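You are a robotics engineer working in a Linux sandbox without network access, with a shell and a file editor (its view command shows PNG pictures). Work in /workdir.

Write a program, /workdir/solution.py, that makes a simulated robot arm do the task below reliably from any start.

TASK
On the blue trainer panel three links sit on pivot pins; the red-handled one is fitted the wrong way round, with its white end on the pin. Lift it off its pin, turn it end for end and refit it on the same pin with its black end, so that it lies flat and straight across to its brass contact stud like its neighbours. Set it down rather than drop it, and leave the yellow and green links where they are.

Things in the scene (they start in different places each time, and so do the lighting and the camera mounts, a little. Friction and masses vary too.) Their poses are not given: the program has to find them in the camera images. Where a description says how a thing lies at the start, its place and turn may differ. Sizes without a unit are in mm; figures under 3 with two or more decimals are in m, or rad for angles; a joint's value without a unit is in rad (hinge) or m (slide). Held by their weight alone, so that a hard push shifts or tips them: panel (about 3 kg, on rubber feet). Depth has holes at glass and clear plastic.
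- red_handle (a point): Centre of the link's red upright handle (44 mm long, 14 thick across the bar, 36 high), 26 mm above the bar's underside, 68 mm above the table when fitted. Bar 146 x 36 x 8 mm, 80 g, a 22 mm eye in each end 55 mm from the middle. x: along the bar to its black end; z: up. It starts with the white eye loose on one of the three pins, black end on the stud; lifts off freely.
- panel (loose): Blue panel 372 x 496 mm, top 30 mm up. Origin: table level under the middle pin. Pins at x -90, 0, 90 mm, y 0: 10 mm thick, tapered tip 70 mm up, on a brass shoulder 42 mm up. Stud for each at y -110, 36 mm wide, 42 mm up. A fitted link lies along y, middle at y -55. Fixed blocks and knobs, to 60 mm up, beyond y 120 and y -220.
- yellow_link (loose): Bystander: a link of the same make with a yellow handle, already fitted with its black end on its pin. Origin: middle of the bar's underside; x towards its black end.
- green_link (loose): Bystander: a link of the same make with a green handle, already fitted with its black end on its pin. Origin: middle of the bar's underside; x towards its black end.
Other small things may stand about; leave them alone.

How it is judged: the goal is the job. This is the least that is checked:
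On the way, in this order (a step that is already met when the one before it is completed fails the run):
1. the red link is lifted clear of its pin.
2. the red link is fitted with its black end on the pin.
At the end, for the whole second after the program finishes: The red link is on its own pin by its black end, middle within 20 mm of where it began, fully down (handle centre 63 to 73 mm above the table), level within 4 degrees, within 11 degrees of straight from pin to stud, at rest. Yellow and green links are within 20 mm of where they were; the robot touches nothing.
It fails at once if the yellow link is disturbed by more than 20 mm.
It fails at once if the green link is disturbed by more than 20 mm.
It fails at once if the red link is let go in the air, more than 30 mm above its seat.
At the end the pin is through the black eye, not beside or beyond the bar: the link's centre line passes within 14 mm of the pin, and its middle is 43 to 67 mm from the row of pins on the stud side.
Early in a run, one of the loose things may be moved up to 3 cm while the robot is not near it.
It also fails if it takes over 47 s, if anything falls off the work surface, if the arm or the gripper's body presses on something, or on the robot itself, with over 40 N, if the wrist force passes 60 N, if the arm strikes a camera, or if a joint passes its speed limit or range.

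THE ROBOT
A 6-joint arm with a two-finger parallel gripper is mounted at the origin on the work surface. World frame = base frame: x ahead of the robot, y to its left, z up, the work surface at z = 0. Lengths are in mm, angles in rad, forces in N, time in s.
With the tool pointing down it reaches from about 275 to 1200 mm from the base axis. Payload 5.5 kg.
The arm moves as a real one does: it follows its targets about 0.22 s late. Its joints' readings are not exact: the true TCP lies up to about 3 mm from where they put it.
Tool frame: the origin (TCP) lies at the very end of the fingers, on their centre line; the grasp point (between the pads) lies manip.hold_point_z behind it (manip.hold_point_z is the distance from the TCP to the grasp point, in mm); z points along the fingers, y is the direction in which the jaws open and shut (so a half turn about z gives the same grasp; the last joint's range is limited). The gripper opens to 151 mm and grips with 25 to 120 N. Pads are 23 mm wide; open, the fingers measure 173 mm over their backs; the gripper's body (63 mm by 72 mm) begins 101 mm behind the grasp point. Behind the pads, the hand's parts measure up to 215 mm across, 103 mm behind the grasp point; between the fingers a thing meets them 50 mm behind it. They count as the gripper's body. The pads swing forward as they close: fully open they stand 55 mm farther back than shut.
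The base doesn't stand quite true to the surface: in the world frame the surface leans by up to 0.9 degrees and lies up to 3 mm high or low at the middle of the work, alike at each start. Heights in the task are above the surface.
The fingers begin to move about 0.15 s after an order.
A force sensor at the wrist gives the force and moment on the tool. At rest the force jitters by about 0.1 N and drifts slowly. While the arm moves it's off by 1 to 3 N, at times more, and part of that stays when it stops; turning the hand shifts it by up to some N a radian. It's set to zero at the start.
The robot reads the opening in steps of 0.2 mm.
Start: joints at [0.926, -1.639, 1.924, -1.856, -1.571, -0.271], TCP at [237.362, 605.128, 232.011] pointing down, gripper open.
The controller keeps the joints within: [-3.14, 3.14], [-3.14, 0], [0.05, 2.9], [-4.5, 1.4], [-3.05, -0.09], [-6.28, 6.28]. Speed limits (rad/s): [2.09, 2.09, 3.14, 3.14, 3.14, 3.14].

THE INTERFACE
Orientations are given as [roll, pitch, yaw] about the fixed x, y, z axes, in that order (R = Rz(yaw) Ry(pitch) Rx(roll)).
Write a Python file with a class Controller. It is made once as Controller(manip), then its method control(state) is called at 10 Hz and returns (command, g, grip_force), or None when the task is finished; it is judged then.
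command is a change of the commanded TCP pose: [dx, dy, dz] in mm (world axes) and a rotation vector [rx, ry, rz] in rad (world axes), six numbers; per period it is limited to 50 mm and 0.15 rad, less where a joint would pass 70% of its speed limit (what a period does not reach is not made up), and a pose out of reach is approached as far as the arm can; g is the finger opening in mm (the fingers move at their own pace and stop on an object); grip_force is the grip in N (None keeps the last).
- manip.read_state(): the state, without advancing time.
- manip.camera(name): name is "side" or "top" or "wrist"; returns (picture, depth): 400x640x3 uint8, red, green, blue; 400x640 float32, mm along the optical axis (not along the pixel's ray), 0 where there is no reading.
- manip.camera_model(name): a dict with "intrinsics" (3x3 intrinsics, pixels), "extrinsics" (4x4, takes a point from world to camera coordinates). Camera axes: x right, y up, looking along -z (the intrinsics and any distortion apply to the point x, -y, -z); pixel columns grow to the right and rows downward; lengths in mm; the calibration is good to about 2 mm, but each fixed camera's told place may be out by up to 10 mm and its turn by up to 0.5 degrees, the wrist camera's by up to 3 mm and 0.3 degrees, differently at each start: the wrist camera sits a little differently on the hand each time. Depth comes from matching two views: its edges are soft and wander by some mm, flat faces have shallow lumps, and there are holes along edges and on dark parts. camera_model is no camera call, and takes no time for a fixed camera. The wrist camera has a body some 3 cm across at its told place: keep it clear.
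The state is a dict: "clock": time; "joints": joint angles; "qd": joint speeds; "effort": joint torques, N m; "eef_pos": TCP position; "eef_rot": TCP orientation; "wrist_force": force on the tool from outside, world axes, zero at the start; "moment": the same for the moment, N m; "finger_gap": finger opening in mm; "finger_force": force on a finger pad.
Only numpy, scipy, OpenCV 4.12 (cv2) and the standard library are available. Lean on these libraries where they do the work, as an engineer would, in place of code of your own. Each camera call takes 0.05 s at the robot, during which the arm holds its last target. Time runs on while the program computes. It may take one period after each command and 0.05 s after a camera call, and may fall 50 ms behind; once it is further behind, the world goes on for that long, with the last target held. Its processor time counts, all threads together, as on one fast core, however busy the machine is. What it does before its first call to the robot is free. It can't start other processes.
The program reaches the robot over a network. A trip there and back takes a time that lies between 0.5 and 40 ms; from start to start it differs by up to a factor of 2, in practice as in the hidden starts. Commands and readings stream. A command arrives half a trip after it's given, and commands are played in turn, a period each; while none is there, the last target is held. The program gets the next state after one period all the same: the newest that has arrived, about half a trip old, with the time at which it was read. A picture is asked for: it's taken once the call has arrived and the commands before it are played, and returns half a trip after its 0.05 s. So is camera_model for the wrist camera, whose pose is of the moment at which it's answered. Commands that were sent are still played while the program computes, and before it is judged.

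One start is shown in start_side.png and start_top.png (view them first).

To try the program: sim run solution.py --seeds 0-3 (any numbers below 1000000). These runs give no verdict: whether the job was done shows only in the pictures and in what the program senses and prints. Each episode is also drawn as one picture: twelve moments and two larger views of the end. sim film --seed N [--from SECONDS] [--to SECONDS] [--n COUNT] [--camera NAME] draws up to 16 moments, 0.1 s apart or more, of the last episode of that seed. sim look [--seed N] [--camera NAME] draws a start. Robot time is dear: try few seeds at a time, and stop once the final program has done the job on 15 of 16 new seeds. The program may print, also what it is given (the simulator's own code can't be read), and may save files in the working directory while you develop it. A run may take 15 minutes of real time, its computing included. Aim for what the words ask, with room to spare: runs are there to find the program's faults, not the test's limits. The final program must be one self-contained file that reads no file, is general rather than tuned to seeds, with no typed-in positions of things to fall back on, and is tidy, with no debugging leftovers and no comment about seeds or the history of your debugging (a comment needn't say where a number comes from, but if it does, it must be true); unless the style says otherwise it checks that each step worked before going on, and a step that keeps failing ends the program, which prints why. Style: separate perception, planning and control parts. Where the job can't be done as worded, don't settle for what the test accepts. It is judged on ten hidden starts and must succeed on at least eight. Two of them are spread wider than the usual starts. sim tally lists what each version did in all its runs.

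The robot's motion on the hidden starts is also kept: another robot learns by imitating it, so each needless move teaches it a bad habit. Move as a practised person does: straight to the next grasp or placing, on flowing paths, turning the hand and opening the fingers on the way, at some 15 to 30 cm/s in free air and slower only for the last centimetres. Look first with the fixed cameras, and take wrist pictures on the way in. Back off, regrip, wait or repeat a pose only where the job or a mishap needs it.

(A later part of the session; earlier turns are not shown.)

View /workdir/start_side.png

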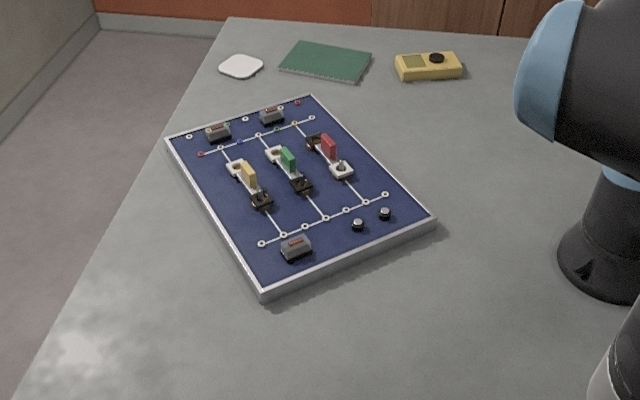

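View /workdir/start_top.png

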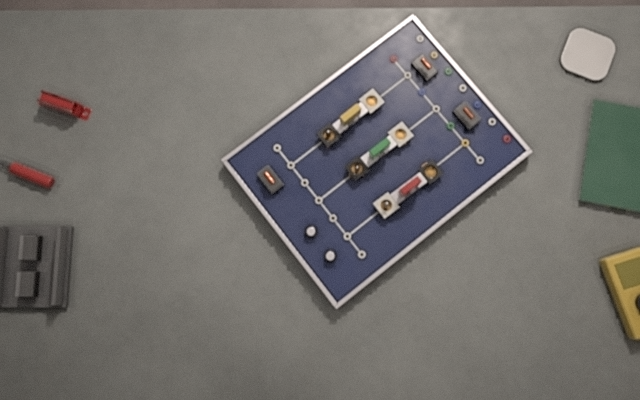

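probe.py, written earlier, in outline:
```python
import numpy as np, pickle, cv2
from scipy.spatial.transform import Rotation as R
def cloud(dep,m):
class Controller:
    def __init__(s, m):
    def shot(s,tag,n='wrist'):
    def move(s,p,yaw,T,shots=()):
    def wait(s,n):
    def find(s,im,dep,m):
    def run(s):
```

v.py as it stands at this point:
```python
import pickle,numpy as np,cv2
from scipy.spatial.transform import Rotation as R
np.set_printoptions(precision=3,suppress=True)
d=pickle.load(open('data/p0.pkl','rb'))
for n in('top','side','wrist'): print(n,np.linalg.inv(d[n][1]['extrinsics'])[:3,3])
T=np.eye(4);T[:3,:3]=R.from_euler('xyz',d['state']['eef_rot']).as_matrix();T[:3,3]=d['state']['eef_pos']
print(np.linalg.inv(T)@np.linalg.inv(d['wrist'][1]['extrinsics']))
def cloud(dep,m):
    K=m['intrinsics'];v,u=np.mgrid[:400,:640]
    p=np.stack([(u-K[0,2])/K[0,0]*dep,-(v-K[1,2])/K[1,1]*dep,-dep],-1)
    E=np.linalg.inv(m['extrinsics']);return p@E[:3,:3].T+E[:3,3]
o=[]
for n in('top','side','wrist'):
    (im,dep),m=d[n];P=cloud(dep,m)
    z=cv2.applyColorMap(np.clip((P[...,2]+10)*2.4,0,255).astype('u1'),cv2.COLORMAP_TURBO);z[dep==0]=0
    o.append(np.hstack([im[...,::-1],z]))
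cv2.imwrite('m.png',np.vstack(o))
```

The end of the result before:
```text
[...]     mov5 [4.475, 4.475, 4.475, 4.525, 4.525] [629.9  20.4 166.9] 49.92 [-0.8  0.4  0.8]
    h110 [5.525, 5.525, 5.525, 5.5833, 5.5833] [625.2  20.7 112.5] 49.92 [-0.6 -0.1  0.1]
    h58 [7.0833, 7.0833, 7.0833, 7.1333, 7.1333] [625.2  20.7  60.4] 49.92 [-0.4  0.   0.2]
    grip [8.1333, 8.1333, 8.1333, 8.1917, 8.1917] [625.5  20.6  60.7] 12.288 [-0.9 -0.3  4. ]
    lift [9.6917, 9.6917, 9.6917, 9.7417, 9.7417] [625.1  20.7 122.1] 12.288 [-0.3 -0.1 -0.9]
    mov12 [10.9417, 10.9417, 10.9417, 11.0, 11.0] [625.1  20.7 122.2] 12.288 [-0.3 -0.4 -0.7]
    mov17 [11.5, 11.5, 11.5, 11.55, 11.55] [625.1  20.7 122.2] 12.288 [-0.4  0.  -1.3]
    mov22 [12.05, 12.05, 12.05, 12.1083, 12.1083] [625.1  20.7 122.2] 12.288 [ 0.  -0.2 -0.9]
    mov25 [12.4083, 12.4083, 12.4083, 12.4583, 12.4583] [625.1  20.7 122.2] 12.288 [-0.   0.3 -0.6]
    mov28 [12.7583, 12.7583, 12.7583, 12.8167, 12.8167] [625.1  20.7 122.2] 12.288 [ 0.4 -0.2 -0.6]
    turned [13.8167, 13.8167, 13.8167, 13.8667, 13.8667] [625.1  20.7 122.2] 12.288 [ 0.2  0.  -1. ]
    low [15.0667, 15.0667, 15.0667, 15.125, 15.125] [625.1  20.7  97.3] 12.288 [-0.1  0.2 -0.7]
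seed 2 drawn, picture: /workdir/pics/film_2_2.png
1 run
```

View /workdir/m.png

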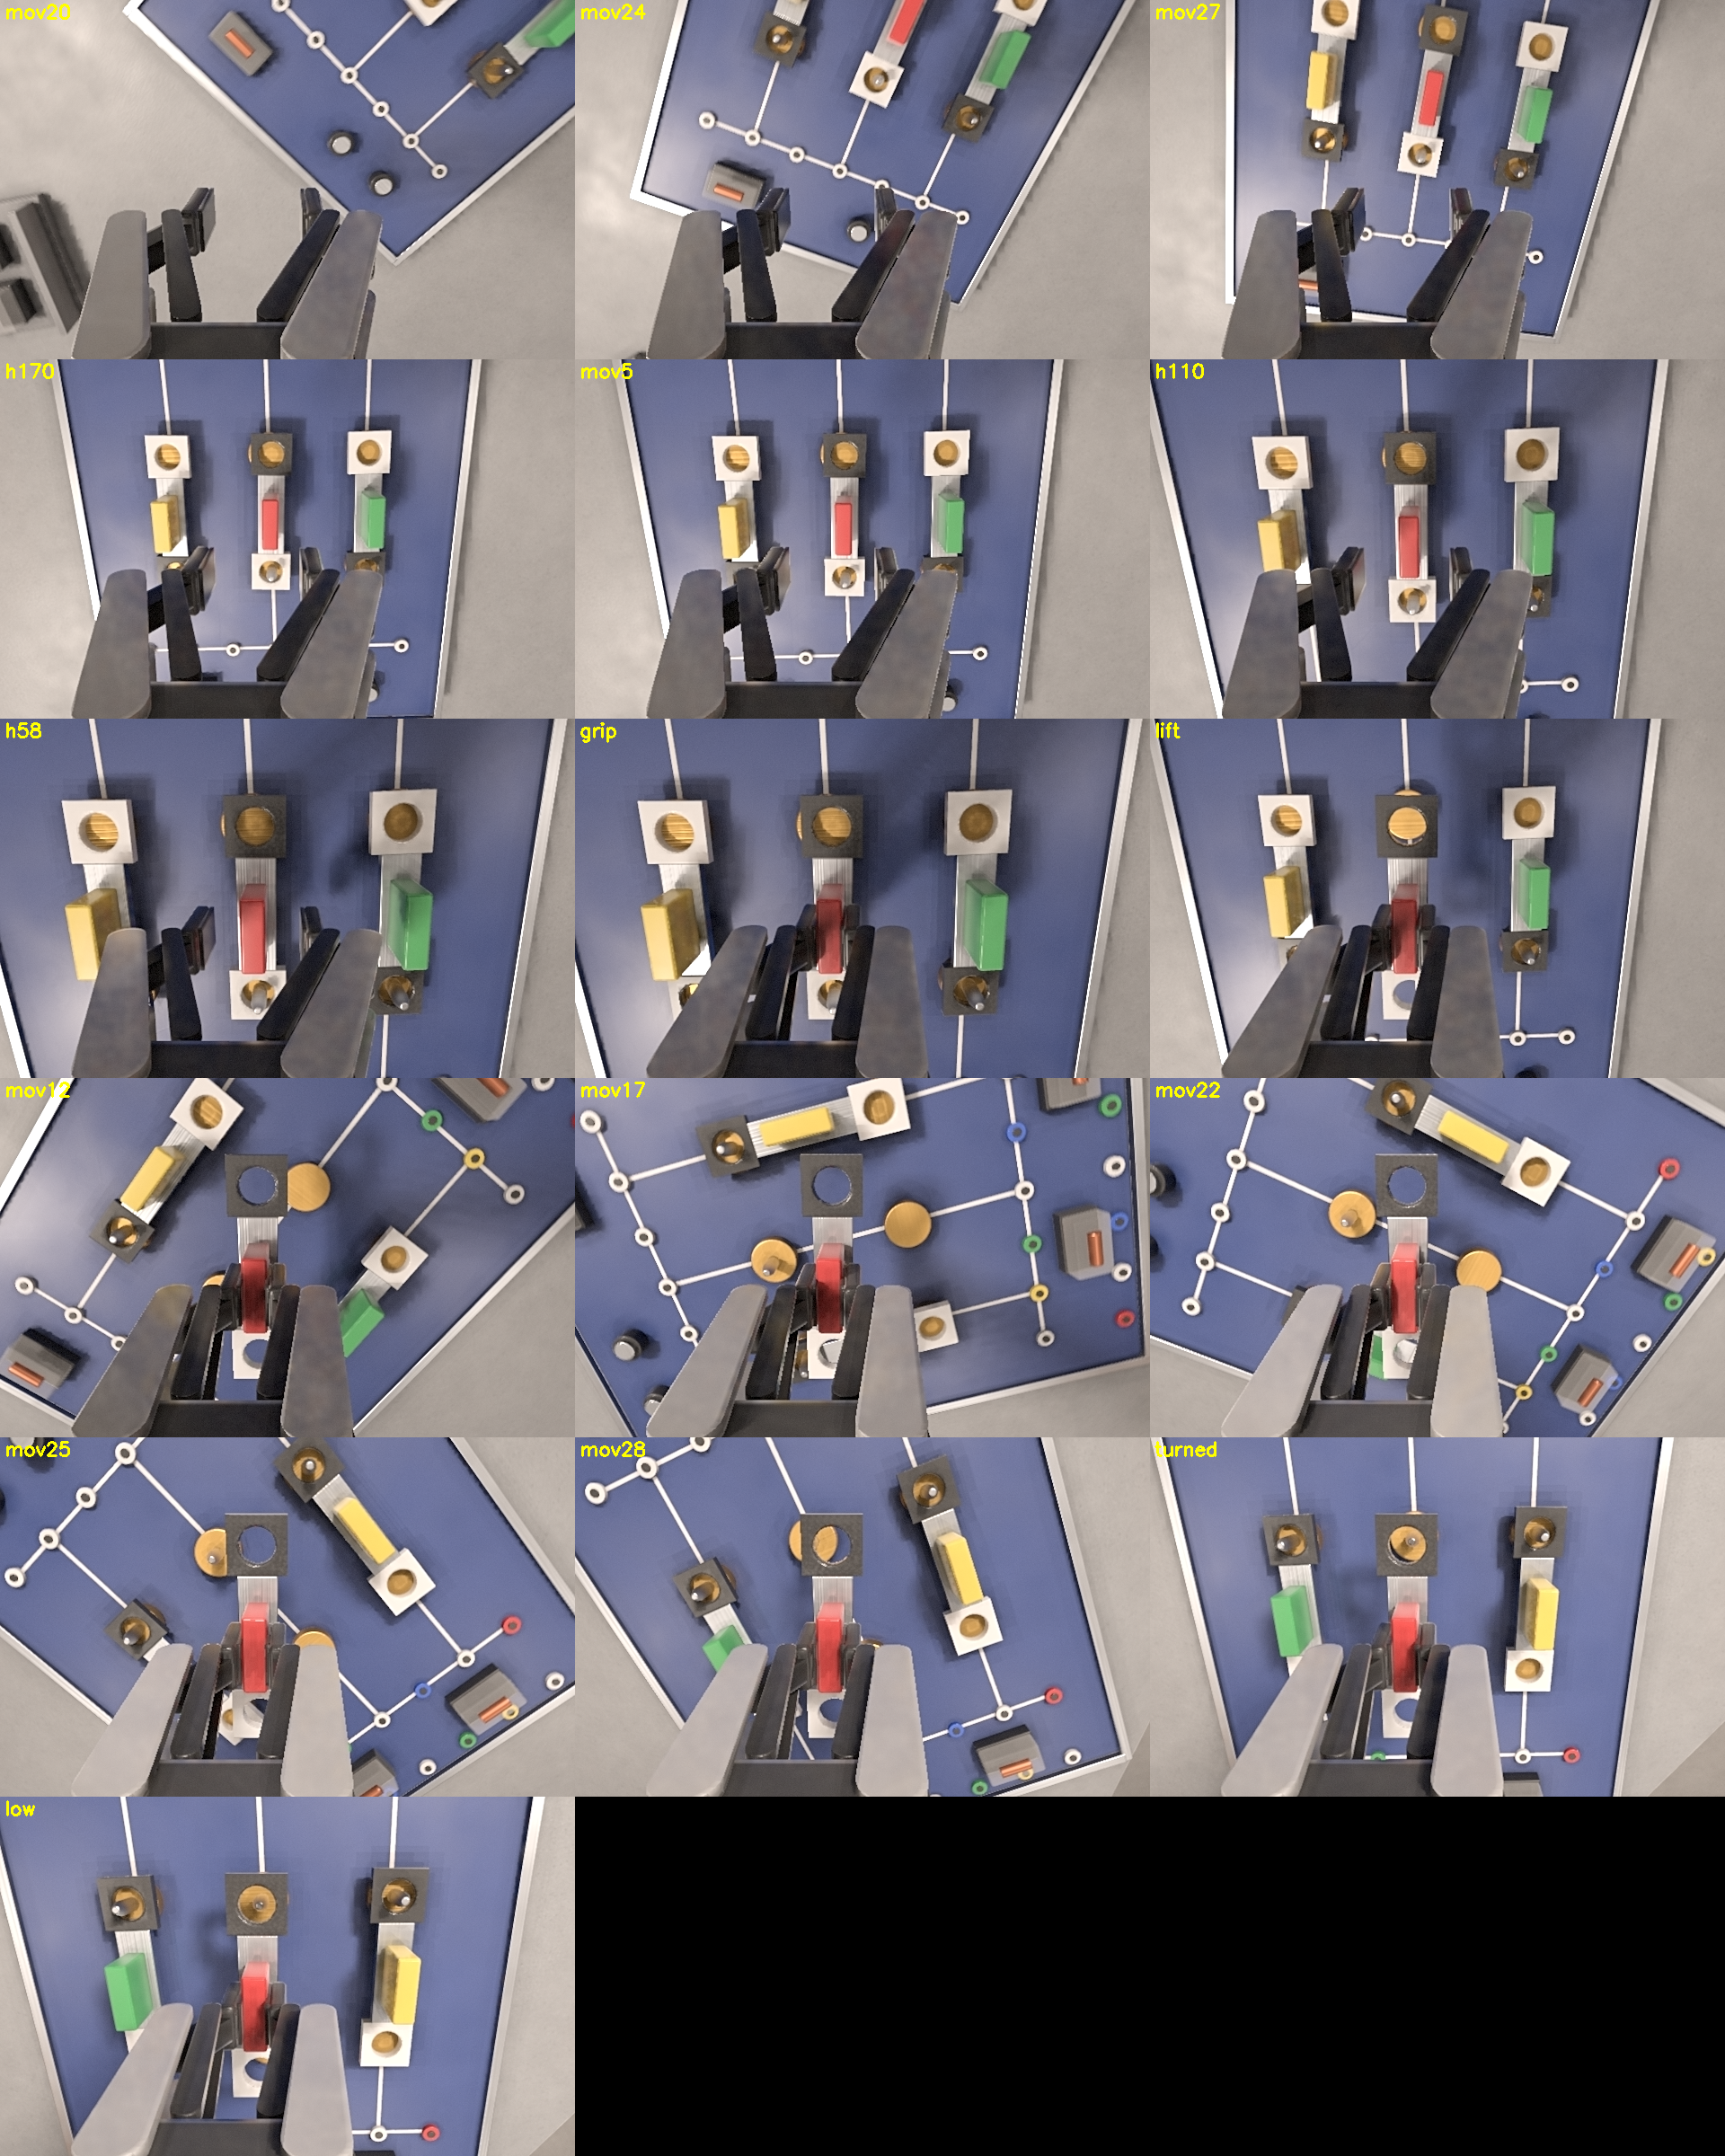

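```bash
cd /workdir; cat > v.py <<'E'
import pickle,numpy as np,cv2
from scipy.spatial.transform import Rotation as R
from probe import cloud
np.set_printoptions(precision=2,suppress=True)
S,L=pickle.load(open('data/p1.pkl','rb'))
def ortho(im,m,c,z,half=130,res=.5):
    K=m['intrinsics'];E=m['extrinsics'];P=K@np.diag([1,-1,-1])@E[:3]
    A=np.array([[res,0,c[0]-half],[0,-res,c[1]+half],[0,0,z],[0,0,1]])
    n=int(2*half/res)
    return cv2.warpPerspective(im,P@A,(n,n),flags=cv2.INTER_LINEAR|cv2.WARP_INVERSE_MAP)
o=[]
for s in S[1:]:
    h=cv2.cvtColor(s['im'],cv2.COLOR_RGB2HSV).astype(int)
    blue=(abs(h[...,0]-115)<12)&(h[...,1]>70)&(s['dep']>0)
    blue=cv2.erode(blue.astype('u1'),np.ones((9,9)))>0
    st=s['st'][0];T=np.eye(4);T[:3,:3]=R.from_euler('xyz',st['eef_rot']).as_matrix();T[:3,3]=st['eef_pos']
    print(s['tag'],(np.linalg.inv(T)@np.linalg.inv(s['m0']['extrinsics']))[:3,3], st['eef_rot'])
    for k in('m0','m1'):
        P=cloud(s['dep'],s[k]);q=P[blue]-[625,20,0];q=q[abs(q[:,2]-np.median(q[:,2]))<10]
        A=np.c_[q[:,:2],np.ones(len(q))];w=np.linalg.lstsq(A,q[:,2],rcond=None)[0]
        out=[]
        im=ortho(s['im'],s[k],(625,20),w[2]+12);hh=cv2.cvtColor(im,cv2.COLOR_RGB2HSV).astype(int)
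        b=((hh[...,0]>8)&(hh[...,0]<21)&(hh[...,1]>70)).astype('u1')
        for c in cv2.findContours(b,cv2.RETR_EXTERNAL,cv2.CHAIN_APPROX_NONE)[0]:
            (x,y),r=cv2.minEnclosingCircle(c)
            if 30<r<42 and cv2.contourArea(c)>2500: out.append(np.array([625-130+x/2,20+130-y/2,r/2]))
        red=((h[...,0]<8)|(h[...,0]>170))&(h[...,1]>100)&(s['dep']>0)&(P[...,2]>w[2]+50)
        print('   ',k,np.degrees(w[:2]),w[2].round(2),np.std(A@w-q[:,2]).round(2),out,P[red].mean(0) if red.any() else 0)
    if s['tag'] in('mov27','h170','h110','mov17','turned','top'):
        z=cv2.applyColorMap(np.clip((P[...,2]-20)*2,0,255).astype('u1'),cv2.COLORMAP_TURBO);z[s['dep']==0]=0
        o.append(np.vstack([ortho(s['im'],s['m1'],(625,20),w[2]+20)[...,::-1],ortho(z,s['m1'],(625,20),w[2]+20)]))
cv2.imwrite('m.png',np.vstack([np.hstack(o[:3]),np.hstack(o[3:])]))
for st,p,y in L[1:]:
    print(round(st['clock'],2),p,st['eef_pos'],round(y,3),st['eef_rot'][2].round(3),st['finger_gap'],round(st['finger_force'],1),st['wrist_force'])
E
python3 v.py
```

View /workdir/m.png

```text
top [-544.38  351.11 -999.52] [ 3.14 -0.    1.2 ]
    m0 [0.53 0.68] 43.0 2.5 [] [630.47  20.99  96.75]
    m1 [0.53 0.68] 43.0 2.5 [] [630.47  20.99  96.75]
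mov20 [  82.84   16.91 -222.78] [-3.14 -0.   -0.21]
    m0 [-0.15  0.81] 32.62 0.81 [] [495.15 262.73 275.24]
    m1 [-0.11  0.82] 31.76 0.81 [] [506.   248.61 274.09]
mov24 [  82.85   16.92 -222.8 ] [-3.14 -0.   -0.6 ]
    m0 [-0.19  0.89] 32.63 0.8 [] [617.02  30.66 100.66]
    m1 [-0.15  0.9 ] 31.82 0.8 [] [620.8   15.45  99.64]
mov27 [  82.84   16.92 -222.79] [ 3.14  0.   -0.83]
    m0 [-0.17  1.  ] 32.77 0.78 [] [623.8   23.48  96.64]
    m1 [-0.14  1.  ] 32.3 0.78 [] [627.4   15.7   96.06]
h170 [  82.85   16.92 -222.79] [ 3.14  0.   -1.  ]
    m0 [-0.15  0.99] 32.99 0.78 [] [627.2   21.54 101.52]
    m1 [-0.15  0.99] 32.99 0.78 [] [627.22  21.51 101.52]
mov5 [  82.85   16.92 -222.8 ] [-3.14 -0.   -1.  ]
    m0 [-0.15  0.98] 32.92 0.76 [] [626.7   21.06 100.34]
    m1 [-0.15  0.98] 28.69 0.76 [] [626.35  21.08  96.11]
h110 [  82.84   16.92 -222.79] [ 3.14  0.   -1.01]
    m0 [-0.16  0.99] 32.75 0.71 [] [626.11  20.67  91.42]
    m1 [-0.16  0.99] 32.69 0.71 [] [626.11  20.67  91.36]
h58 [  82.85   16.92 -222.79] [ 3.14  0.   -1.01]
    m0 [-0.17  0.98] 32.53 0.67 [] [626.83  20.1   89.58]
    m1 [-0.16  0.98] 32.49 0.67 [] [626.84  20.1   89.54]
grip [  82.84   16.92 -222.78] [-3.14 -0.   -1.01]
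    m0 [-0.17  0.99] 32.48 0.67 [] [625.99  20.52  93.25]
    m1 [-0.17  0.99] 32.48 0.67 [] [625.99  20.52  93.25]
lift [  82.84   16.92 -222.78] [ 3.14  0.   -1.01]
    m0 [-0.16  0.99] 32.78 0.72 [array([652.5 , -16.  ,  15.95])] [625.65  20.36 153.91]
    m1 [-0.16  0.99] 32.83 0.72 [array([652.26, -15.72,  15.9 ])] [625.64  20.36 153.96]
mov12 [  82.85   16.93 -222.79] [ 3.14  0.   -0.33]
    m0 [-0.07  0.89] 32.83 0.74 [array([656.35, -24.46,  19.15])] [625.89  20.25 153.4 ]
    m1 [-0.13  0.89] 32.83 0.74 [array([659.6 , -21.9 ,  19.44])] [625.92  20.3  153.4 ]
mov17 [  82.84   16.92 -222.79] [-3.14  0.    0.33]
    m0 [0.03 0.86] 32.87 0.72 [array([657.75, -25.46,  19.12]), array([596.32,  64.67,  19.46])] [626.68  20.9  151.  ]
    m1 [-0.03  0.86] 32.87 0.72 [array([660.58, -22.94,  19.2 ]), array([593.46,  62.52,  19.49])] [626.66  21.01 151.  ]
mov22 [  82.84   16.92 -222.79] [-3.14  0.    1.03]
    m0 [0.16 0.91] 32.88 0.72 [array([658.49, -25.53,  19.63]), array([597.74,  64.43,  18.92])] [625.74  22.48 151.74]
    m1 [0.09 0.92] 32.88 0.72 [array([662.11, -22.87,  19.66]), array([594.51,  62.1 ,  18.83])] [625.6   22.52 151.74]
mov25 [  82.84   16.92 -222.79] [-3.14 -0.    1.43]
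    m0 [0.2  0.98] 32.88 0.73 [array([597.38,  64.56,  18.8 ])] [624.93  22.43 151.55]
    m1 [0.15 0.99] 32.88 0.73 [array([595.06,  62.94,  18.82])] [624.83  22.42 151.55]
mov28 [  82.84   16.92 -222.79] [-3.14 -0.    1.76]
    m0 [0.23 1.03] 32.87 0.73 [] [625.38  22.97 149.39]
    m1 [0.17 1.04] 32.87 0.73 [] [625.27  22.98 149.39]
turned [  82.84   16.92 -222.79] [-3.14 -0.    2.13]
    m0 [0.2  1.11] 32.88 0.72 [] [624.96  22.94 150.55]
    m1 [0.2  1.11] 32.88 0.72 [] [624.96  22.94 150.55]
low [  82.85   16.92 -222.78] [-3.14 -0.    2.13]
    m0 [0.21 1.1 ] 32.76 0.69 [] [624.91  23.   125.2 ]
    m1 [0.21 1.1 ] 32.72 0.69 [] [624.92  23.   125.16]
0.26 [238.64 603.22 231.84] [237.45 605.05 232.01] 1.19 1.197 150.72 0.0 [-0.04  0.05 -0.01]
0.36 [242.37 597.68 231.37] [237.98 604.25 231.96] 1.169 1.194 146.30400000000003 0.0 [-0.47  0.21 -0.08]
0.46 [248.38 588.75 230.62] [239.85 601.47 231.71] 1.136 1.183 134.4 0.0 [-0.37  0.42 -0.36]
0.56 [256.49 576.71 229.6 ] [243.59 596.   231.25] 1.09 1.162 118.65599999999999 0.0 [-0.16  1.14  0.19]
0.66 [266.52 561.81 228.34] [249.38 587.52 230.55] 1.034 1.131 100.032 0.0 [-0.57  1.27  0.13]
0.76 [278.3  544.32 226.86] [257.26 576.07 229.62] 0.969 1.088 80.64 0.0 [-0.2   0.22 -0.43]
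0.86 [291.66 524.48 225.18] [267.04 561.8  228.43] 0.894 1.034 64.512 0.0 [ 0.59  0.31 -0.  ]
0.96 [306.41 502.56 223.33] [278.64 544.94 227.07] 0.812 0.97 50.496 0.0 [-0.53  0.46  1.12]
1.06 [322.39 478.83 221.32] [291.81 525.72 225.49] 0.723 0.898 49.92 0.0 [-0.77 -0.18  0.47]
1.16 [339.43 453.53 219.19] [306.42 504.4  223.7 ] 0.628 0.818 49.92 0.0 [-0.98 -0.28  0.44]
1.26 [357.33 426.94 216.94] [322.27 481.22 221.74] 0.528 0.731 49.92 0.0 [-0.98 -0.85 -0.51]
1.36 [375.94 399.31 214.6 ] [339.18 456.48 219.66] 0.424 0.637 49.92 0.0 [-0.97 -0.23 -1.65]
1.46 [395.07 370.89 212.2 ] [356.94 430.4  217.41] 0.318 0.539 49.92 0.0 [ 0.34  0.74 -1.72]
1.56 [414.55 341.96 209.75] [375.42 403.27 215.09] 0.209 0.437 49.92 0.0 [-0.27  1.26 -0.53]
1.66 [434.21 312.77 207.29] [394.39 375.33 212.68] 0.099 0.332 49.92 0.0 [-0.83 -0.34 -0.51]
1.76 [453.86 283.58 204.82] [413.69 346.83 210.2 ] -0.01 0.224 49.92 0.0 [ 0.58 -1.35 -0.35]
1.86 [473.34 254.65 202.37] [433.18 318.05 207.74] -0.119 0.115 49.92 0.0 [-0.04 -0.5  -0.62]
1.96 [492.47 226.23 199.97] [452.64 289.2  205.27] -0.226 0.007 49.92 0.0 [-1.07 -0.28  0.39]
2.06 [511.08 198.6  197.63] [471.91 260.54 202.8 ] -0.329 -0.101 49.92 0.0 [ 0.43 -1.23 -0.97]
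2.16 [528.99 172.01 195.38] [490.86 232.32 200.45] -0.429 -0.207 49.92 0.0 [-0.09  0.23  0.06]
2.31 [546.02 146.71 193.25] [515.79 194.49 197.27] -0.524 -0.348 49.92 0.0 [ 0.7  -0.   -0.21]
2.41 [562.   122.98 191.24] [530.04 172.85 195.48] -0.613 -0.429 49.92 0.0 [-1.24  1.23  0.07]
2.51 [576.76 101.06 189.39] [545.11 150.38 193.63] -0.696 -0.514 49.92 0.0 [ 0.07 -0.25  0.47]
2.61 [590.11  81.22 187.71] [560.18 127.93 191.76] -0.77 -0.598 49.92 0.0 [-0.38  0.42 -0.11]
2.77 [601.9   63.73 186.23] [580.3   97.35 189.15] -0.836 -0.712 49.92 0.0 [-0.24  0.69 -1.17]
2.87 [611.93  48.83 184.97] [590.41  81.98 187.86] -0.892 -0.769 49.92 0.0 [-0.81  0.24  0.11]
2.97 [620.04  36.79 183.95] [600.5   66.83 186.59] -0.937 -0.826 49.92 0.0 [ 0.07 -0.78  0.59]
3.12 [626.04  27.86 183.2 ] [613.11  47.73 184.94] -0.97 -0.897 49.92 0.0 [ 0.14 -0.18 -0.11]
3.22 [629.78  22.32 182.73] [619.24  38.44 184.19] -0.991 -0.931 49.92 0.0 [-0.11 -1.19 -0.34]
3.32 [631.06  20.41 182.57] [624.28  30.76 183.48] -0.998 -0.96 49.92 0.0 [ 0.35 -1.03  0.05]
3.42 [631.06  20.41 182.57] [627.72  25.52 183.  ] -0.998 -0.979 49.92 0.0 [-0.   -0.51  0.07]
3.52 [631.06  20.41 182.57] [629.57  22.69 182.75] -0.998 -0.99 49.92 0.0 [ 0.22 -0.07  0.16]
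3.62 [631.06  20.41 182.57] [630.43  21.38 182.64] -0.998 -0.995 49.92 0.0 [-0.32 -0.4   0.19]
3.72 [631.06  20.41 182.57] [630.79  20.83 182.6 ] -0.998 -0.997 49.92 0.0 [-0.35 -0.3   0.07]
3.82 [631.06  20.41 182.57] [630.95  20.58 182.59] -0.998 -0.998 49.92 0.0 [-0.4  -0.04  0.21]
3.92 [631.06  20.41 182.57] [631.02  20.49 182.58] -0.998 -0.998 49.92 0.0 [-0.44  0.    0.15]
4.08 [630.89  20.42 180.6 ] [631.06  20.42 182.51] -0.999 -0.998 49.92 0.0 [-0.17 -0.1   0.26]
4.17 [630.45  20.44 175.26] [631.06  20.41 181.74] -1.0 -0.999 49.92 0.0 [-0.77 -0.04  0.55]
4.28 [629.79  20.47 167.39] [630.89  20.4  179.1 ] -1.001 -0.999 49.92 0.0 [-0.01  0.02  0.71]
4.38 [628.99  20.5  157.84] [630.53  20.4  174.11] -1.002 -1.0 49.92 0.0 [-0.72 -0.15  0.55]
4.47 [628.12  20.54 147.45] [629.94  20.43 166.93] -1.004 -1.001 49.92 0.0 [-0.77  0.37  0.81]
4.62 [627.26  20.58 137.05] [628.79  20.52 154.66] -1.005 -1.002 49.92 0.0 [-0.43 -0.53  0.44]
4.72 [626.46  20.61 127.5 ] [628.24  20.51 146.78] -1.007 -1.004 49.92 0.0 [ 0.11 -0.17  0.56]
4.83 [625.8   20.64 119.63] [627.51  20.53 138.01] -1.008 -1.005 49.92 0.0 [-0.1   0.43 -0.22]
4.92 [625.36  20.66 114.29] [626.73  20.58 129.42] -1.008 -1.006 49.92 0.0 [-0.76 -0.36 -0.46]
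5.03 [625.19  20.66 112.32] [626.04  20.63 122.16] -1.009 -1.007 49.92 0.0 [-0.42 -0.19 -0.73]
5.12 [625.19  20.66 112.32] [625.54  20.66 117.14] -1.009 -1.008 49.92 0.0 [-0.29 -0.51 -0.59]
5.22 [625.19  20.66 112.32] [625.3   20.68 114.43] -1.009 -1.008 49.92 0.0 [-0.35 -0.13 -0.36]
5.33 [625.19  20.66 112.32] [625.22  20.67 113.21] -1.009 -1.009 49.92 0.0 [-0.18 -0.02 -0.08]
5.42 [625.19  20.66 112.32] [625.21  20.66 112.71] -1.009 -1.009 49.92 0.0 [-0.44  0.06  0.09]
5.53 [625.19  20.66 112.32] [625.2   20.67 112.48] -1.009 -1.009 49.92 0.0 [-0.6  -0.06  0.11]
5.68 [625.19  20.66 110.87] [625.22  20.66 112.33] -1.009 -1.009 49.92 0.0 [-0.32 -0.19  0.22]
5.78 [625.19  20.66 106.91] [625.26  20.65 111.71] -1.009 -1.009 49.92 0.0 [-0.38 -0.03  0.68]
5.88 [625.19  20.66 101.09] [625.3   20.65 109.77] -1.009 -1.009 49.92 0.0 [-0.09 -0.59  0.46]
5.98 [625.19  20.66  94.02] [625.34  20.64 106.07] -1.009 -1.009 49.92 0.0 [-0.2  -0.05  0.31]
6.08 [625.19  20.66  86.32] [625.34  20.63 100.76] -1.009 -1.009 49.92 0.0 [-0.75 -0.14  0.43]
6.18 [625.19  20.66  78.63] [625.33  20.63  94.26] -1.009 -1.009 49.92 0.0 [-0.42  0.35  0.2 ]
6.28 [625.19  20.66  71.55] [625.31  20.63  87.11] -1.009 -1.009 49.92 0.0 [-0.37 -0.39 -0.08]
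6.38 [625.19  20.66  65.73] [625.28  20.65  79.91] -1.009 -1.009 49.92 0.0 [-0.49  0.07 -0.49]
6.48 [625.19  20.66  61.78] [625.23  20.65  73.23] -1.009 -1.009 49.92 0.0 [-0.13  0.28  0.1 ]
6.58 [625.19  20.66  60.32] [625.18  20.67  67.73] -1.009 -1.009 49.92 0.0 [ 0.02 -0.29 -0.56]
6.68 [625.19  20.66  60.32] [625.12  20.68  63.94] -1.009 -1.009 49.92 0.0 [-0.33 -0.03 -0.73]
6.78 [625.19  20.66  60.32] [625.12  20.68  61.91] -1.009 -1.009 49.92 0.0 [-0.02 -0.16 -0.3 ]
6.88 [625.19  20.66  60.32] [625.15  20.68  60.99] -1.009 -1.009 49.92 0.0 [-0.06 -0.12  0.15]
6.98 [625.19  20.66  60.32] [625.18  20.67  60.6 ] -1.009 -1.009 49.92 0.0 [-0.2  -0.09  0.16]
7.08 [625.19  20.66  60.32] [625.18  20.67  60.44] -1.009 -1.009 49.92 0.0 [-0.39  0.    0.18]
7.23 [625.19  20.66  60.32] [625.2   20.66  60.36] -1.009 -1.009 49.92 0.0 [-0.34 -0.19  0.21]
7.33 [625.19  20.66  60.32] [625.2   20.67  60.35] -1.009 -1.009 43.583999999999996 0.0 [-0.3  -0.06 -0.05]
7.43 [625.19  20.66  60.32] [625.2   20.66  60.34] -1.009 -1.009 27.648 0.0 [-0.34 -0.11  0.15]
7.53 [625.19  20.66  60.32] [625.26  20.63  60.41] -1.009 -1.009 12.288 38.3 [-6.95 -0.39 18.69]
7.63 [625.19  20.66  60.32] [625.51  20.57  60.64] -1.009 -1.009 12.288 40.3 [-0.89 -0.33  3.89]
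7.73 [625.19  20.66  60.32] [625.52  20.57  60.65] -1.009 -1.009 12.288 40.3 [-0.84 -0.32  4.01]
7.83 [625.19  20.66  60.32] [625.51  20.57  60.64] -1.009 -1.009 12.288 40.3 [-0.83 -0.35  3.95]
7.93 [625.19  20.66  60.32] [625.52  20.58  60.65] -1.009 -1.009 12.288 40.3 [-0.92 -0.36  4.06]
8.03 [625.19  20.66  60.32] [625.52  20.58  60.65] -1.009 -1.009 12.288 40.3 [-0.88 -0.28  4.1 ]
8.13 [625.19  20.66  60.32] [625.52  20.57  60.65] -1.009 -1.009 12.288 40.3 [-0.91 -0.29  3.99]
8.29 [625.19  20.66  62.06] [625.5   20.58  60.68] -1.009 -1.009 12.288 39.9 [ 0.12 -0.25  1.44]
8.39 [625.19  20.66  66.77] [625.1   20.69  61.08] -1.009 -1.009 12.288 39.6 [-0.19 -0.09 -1.46]
8.49 [625.19  20.66  73.71] [625.01  20.71  63.32] -1.009 -1.009 12.288 39.6 [ 0.1  -0.58 -1.59]
8.59 [625.19  20.66  82.15] [625.01  20.71  67.71] -1.009 -1.009 12.288 39.6 [ 0.06 -0.22 -2.1 ]
8.69 [625.19  20.66  91.32] [625.06  20.7   74.01] -1.009 -1.009 12.288 39.6 [-0.04 -0.34 -1.55]
8.79 [625.19  20.66 100.5 ] [625.13  20.68  81.73] -1.009 -1.009 12.288 39.6 [-0.1  -0.29 -0.59]
8.89 [625.19  20.66 108.93] [625.21  20.67  90.24] -1.009 -1.009 12.288 39.6 [-0.4  -0.14 -0.9 ]
8.99 [625.19  20.66 115.87] [625.25  20.66  98.83] -1.009 -1.009 12.288 39.6 [-0.94 -0.25 -0.53]
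9.09 [625.19  20.66 120.59] [625.3   20.64 106.8 ] -1.009 -1.009 12.288 39.6 [-0.41 -0.46 -0.8 ]
9.19 [625.19  20.66 122.32] [625.31  20.65 113.38] -1.009 -1.009 12.288 39.6 [ 0.09  0.11 -1.04]
9.29 [625.19  20.66 122.32] [625.3   20.64 117.91] -1.009 -1.009 12.288 39.6 [-0.09 -0.17 -0.56]
9.39 [625.19  20.66 122.32] [625.26  20.66 120.35] -1.009 -1.009 12.288 39.6 [-0.23 -0.15 -0.57]
9.49 [625.19  20.66 122.32] [625.18  20.68 121.43] -1.009 -1.009 12.288 39.6 [-0.31 -0.21 -0.9 ]
9.59 [625.19  20.66 122.32] [625.18  20.67 121.92] -1.009 -1.009 12.288 39.6 [-0.44 -0.26 -0.95]
9.69 [625.19  20.66 122.32] [625.14  20.68 122.11] -1.009 -1.009 12.288 39.6 [-0.31 -0.14 -0.93]
9.84 [625.19  20.66 122.32] [625.13  20.69 122.2 ] -1.0 -1.008 12.288 39.6 [-0.35 -0.22 -0.91]
9.94 [625.19  20.66 122.32] [625.13  20.69 122.23] -0.976 -1.005 12.288 39.6 [-0.4  -0.37 -1.1 ]
10.04 [625.19  20.66 122.32] [625.12  20.69 122.24] -0.936 -0.992 12.288 39.6 [-0.38  0.12 -0.7 ]
10.14 [625.19  20.66 122.32] [625.11  20.68 122.22] -0.881 -0.968 12.288 39.6 [-0.21 -0.09 -1.21]
10.24 [625.19  20.66 122.32] [625.12  20.69 122.25] -0.814 -0.929 12.288 39.6 [-0.52 -0.64 -0.86]
10.34 [625.19  20.66 122.32] [625.12  20.69 122.24] -0.735 -0.878 12.288 39.6 [-0.23 -0.08 -0.86]
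10.44 [625.19  20.66 122.32] [625.11  20.69 122.24] -0.645 -0.813 12.288 39.6 [-0.26 -0.14 -1.06]
10.54 [625.19  20.66 122.32] [625.12  20.69 122.24] -0.544 -0.737 12.288 39.6 [-0.18  0.1  -1.31]
10.64 [625.19  20.66 122.32] [625.12  20.69 122.24] -0.435 -0.649 12.288 39.6 [ 0.16  0.01 -1.62]
10.74 [625.19  20.66 122.32] [625.11  20.68 122.24] -0.318 -0.551 12.288 39.6 [ 0.12 -0.07 -1.02]
10.84 [625.19  20.66 122.32] [625.12  20.69 122.24] -0.194 -0.444 12.288 39.6 [-0.41 -0.68 -1.12]
10.94 [625.19  20.66 122.32] [625.11  20.69 122.24] -0.065 -0.329 12.288 39.6 [-0.34 -0.42 -0.72]
11.1 [625.19  20.66 122.32] [625.12  20.7  122.25] 0.07 -0.156 12.288 39.6 [-0.98 -0.13 -0.93]
11.2 [625.19  20.66 122.32] [625.12  20.69 122.25] 0.208 -0.053 12.288 39.6 [-0.02  0.05 -0.51]
11.3 [625.19  20.66 122.32] [625.12  20.69 122.25] 0.348 0.065 12.288 39.6 [-0.53 -0.12 -0.74]
11.4 [625.19  20.66 122.32] [625.12  20.69 122.24] 0.491 0.195 12.288 39.6 [-0.14 -0.62 -0.51]
11.5 [625.19  20.66 122.32] [625.12  20.7  122.24] 0.633 0.331 12.288 39.6 [-0.39  0.   -1.34]
11.65 [625.19  20.66 122.32] [625.12  20.69 122.24] 0.776 0.522 12.288 39.6 [-0.02 -0.44 -1.26]
11.75 [625.19  20.66 122.32] [625.11  20.69 122.24] 0.916 0.638 12.288 39.6 [ 0.34  0.18 -0.69]
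11.85 [625.19  20.66 122.32] [625.11  20.68 122.24] 1.054 0.765 12.288 39.6 [ 0.4  -0.92 -0.49]
11.95 [625.19  20.66 122.32] [625.12  20.7  122.24] 1.189 0.899 12.288 39.6 [ 0.25 -0.1   0.16]
12.05 [625.19  20.66 122.32] [625.12  20.7  122.24] 1.318 1.033 12.288 39.6 [ 0.04 -0.17 -0.89]
12.21 [625.19  20.66 122.32] [625.12  20.68 122.24] 1.442 1.22 12.288 39.6 [ 0.64 -0.64 -0.98]
12.31 [625.19  20.66 122.32] [625.12  20.69 122.24] 1.559 1.322 12.288 39.6 [ 0.36 -0.13 -0.96]
12.41 [625.19  20.66 122.32] [625.12  20.69 122.24] 1.668 1.431 12.288 39.6 [-0.03  0.32 -0.56]
12.56 [625.19  20.66 122.32] [625.12  20.68 122.25] 1.769 1.581 12.288 39.6 [ 0.13 -0.25 -0.95]
12.66 [625.19  20.66 122.32] [625.1   20.7  122.23] 1.859 1.668 12.288 39.6 [ 0.34 -0.33 -0.66]
12.76 [625.19  20.66 122.32] [625.12  20.69 122.24] 1.938 1.756 12.288 39.6 [ 0.36 -0.2  -0.58]
12.92 [625.19  20.66 122.32] [625.11  20.68 122.23] 2.006 1.876 12.288 39.6 [-0.51  0.2  -1.02]
13.02 [625.19  20.66 122.32] [625.13  20.69 122.25] 2.06 1.936 12.288 39.6 [ 0.05  0.13 -0.97]
13.12 [625.19  20.66 122.32] [625.12  20.69 122.24] 2.1 1.993 12.288 39.6 [ 0.18  0.09 -0.89]
13.22 [625.19  20.66 122.32] [625.11  20.7  122.23] 2.124 2.043 12.288 39.6 [ 0.   -0.15 -1.24]
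13.32 [625.19  20.66 122.32] [625.12  20.69 122.24] 2.133 2.082 12.288 39.6 [ 0.28  0.38 -1.06]
13.42 [625.19  20.66 122.32] [625.12  20.69 122.24] 2.133 2.108 12.288 39.6 [-0.14 -0.12 -1.02]
13.52 [625.19  20.66 122.32] [625.11  20.68 122.24] 2.133 2.122 12.288 39.6 [-0.07  0.09 -1.  ]
13.62 [625.19  20.66 122.32] [625.12  20.7  122.25] 2.133 2.128 12.288 39.6 [ 0.08 -0.02 -0.87]
13.72 [625.19  20.66 122.32] [625.12  20.69 122.24] 2.133 2.131 12.288 39.6 [ 0.15  0.03 -1.04]
13.82 [625.19  20.66 122.32] [625.11  20.69 122.24] 2.133 2.132 12.288 39.6 [ 0.18  0.04 -1.  ]
13.97 [625.19  20.66 120.94] [625.12  20.69 122.2 ] 2.133 2.133 12.288 39.6 [ 0.13  0.13 -0.85]
14.07 [625.19  20.66 117.37] [625.16  20.68 121.64] 2.133 2.133 12.288 39.6 [ 0.27  0.05 -0.76]
14.17 [625.19  20.66 112.48] [625.21  20.67 119.89] 2.133 2.133 12.288 39.6 [ 0.58 -0.   -0.29]
14.27 [625.19  20.66 107.16] [625.21  20.66 116.68] 2.133 2.133 12.288 39.6 [-0.2   0.37 -0.79]
14.37 [625.19  20.66 102.28] [625.19  20.67 112.42] 2.133 2.133 12.288 39.6 [ 0.37 -0.14 -0.9 ]
14.47 [625.19  20.66  98.71] [625.17  20.68 107.76] 2.133 2.133 12.288 39.6 [-0.22 -0.08 -0.98]
14.57 [625.19  20.66  97.32] [625.1   20.69 103.46] 2.133 2.133 12.288 39.6 [-0.3   0.38 -0.83]
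14.67 [625.19  20.66  97.32] [625.06  20.7  100.34] 2.133 2.133 12.288 39.6 [ 0.28  0.42 -0.84]
14.77 [625.19  20.66  97.32] [625.04  20.71  98.6 ] 2.133 2.133 12.288 39.6 [-0.07  0.24 -1.06]
14.87 [625.19  20.66  97.32] [625.07  20.69  97.82] 2.133 2.133 12.288 39.6 [ 0.04  0.01 -1.03]
14.97 [625.19  20.66  97.32] [625.08  20.7   97.47] 2.133 2.133 12.288 39.6 [-0.12  0.03 -0.86]
15.07 [625.19  20.66  97.32] [625.11  20.69  97.35] 2.133 2.133 12.288 39.6 [-0.11  0.17 -0.73]
```

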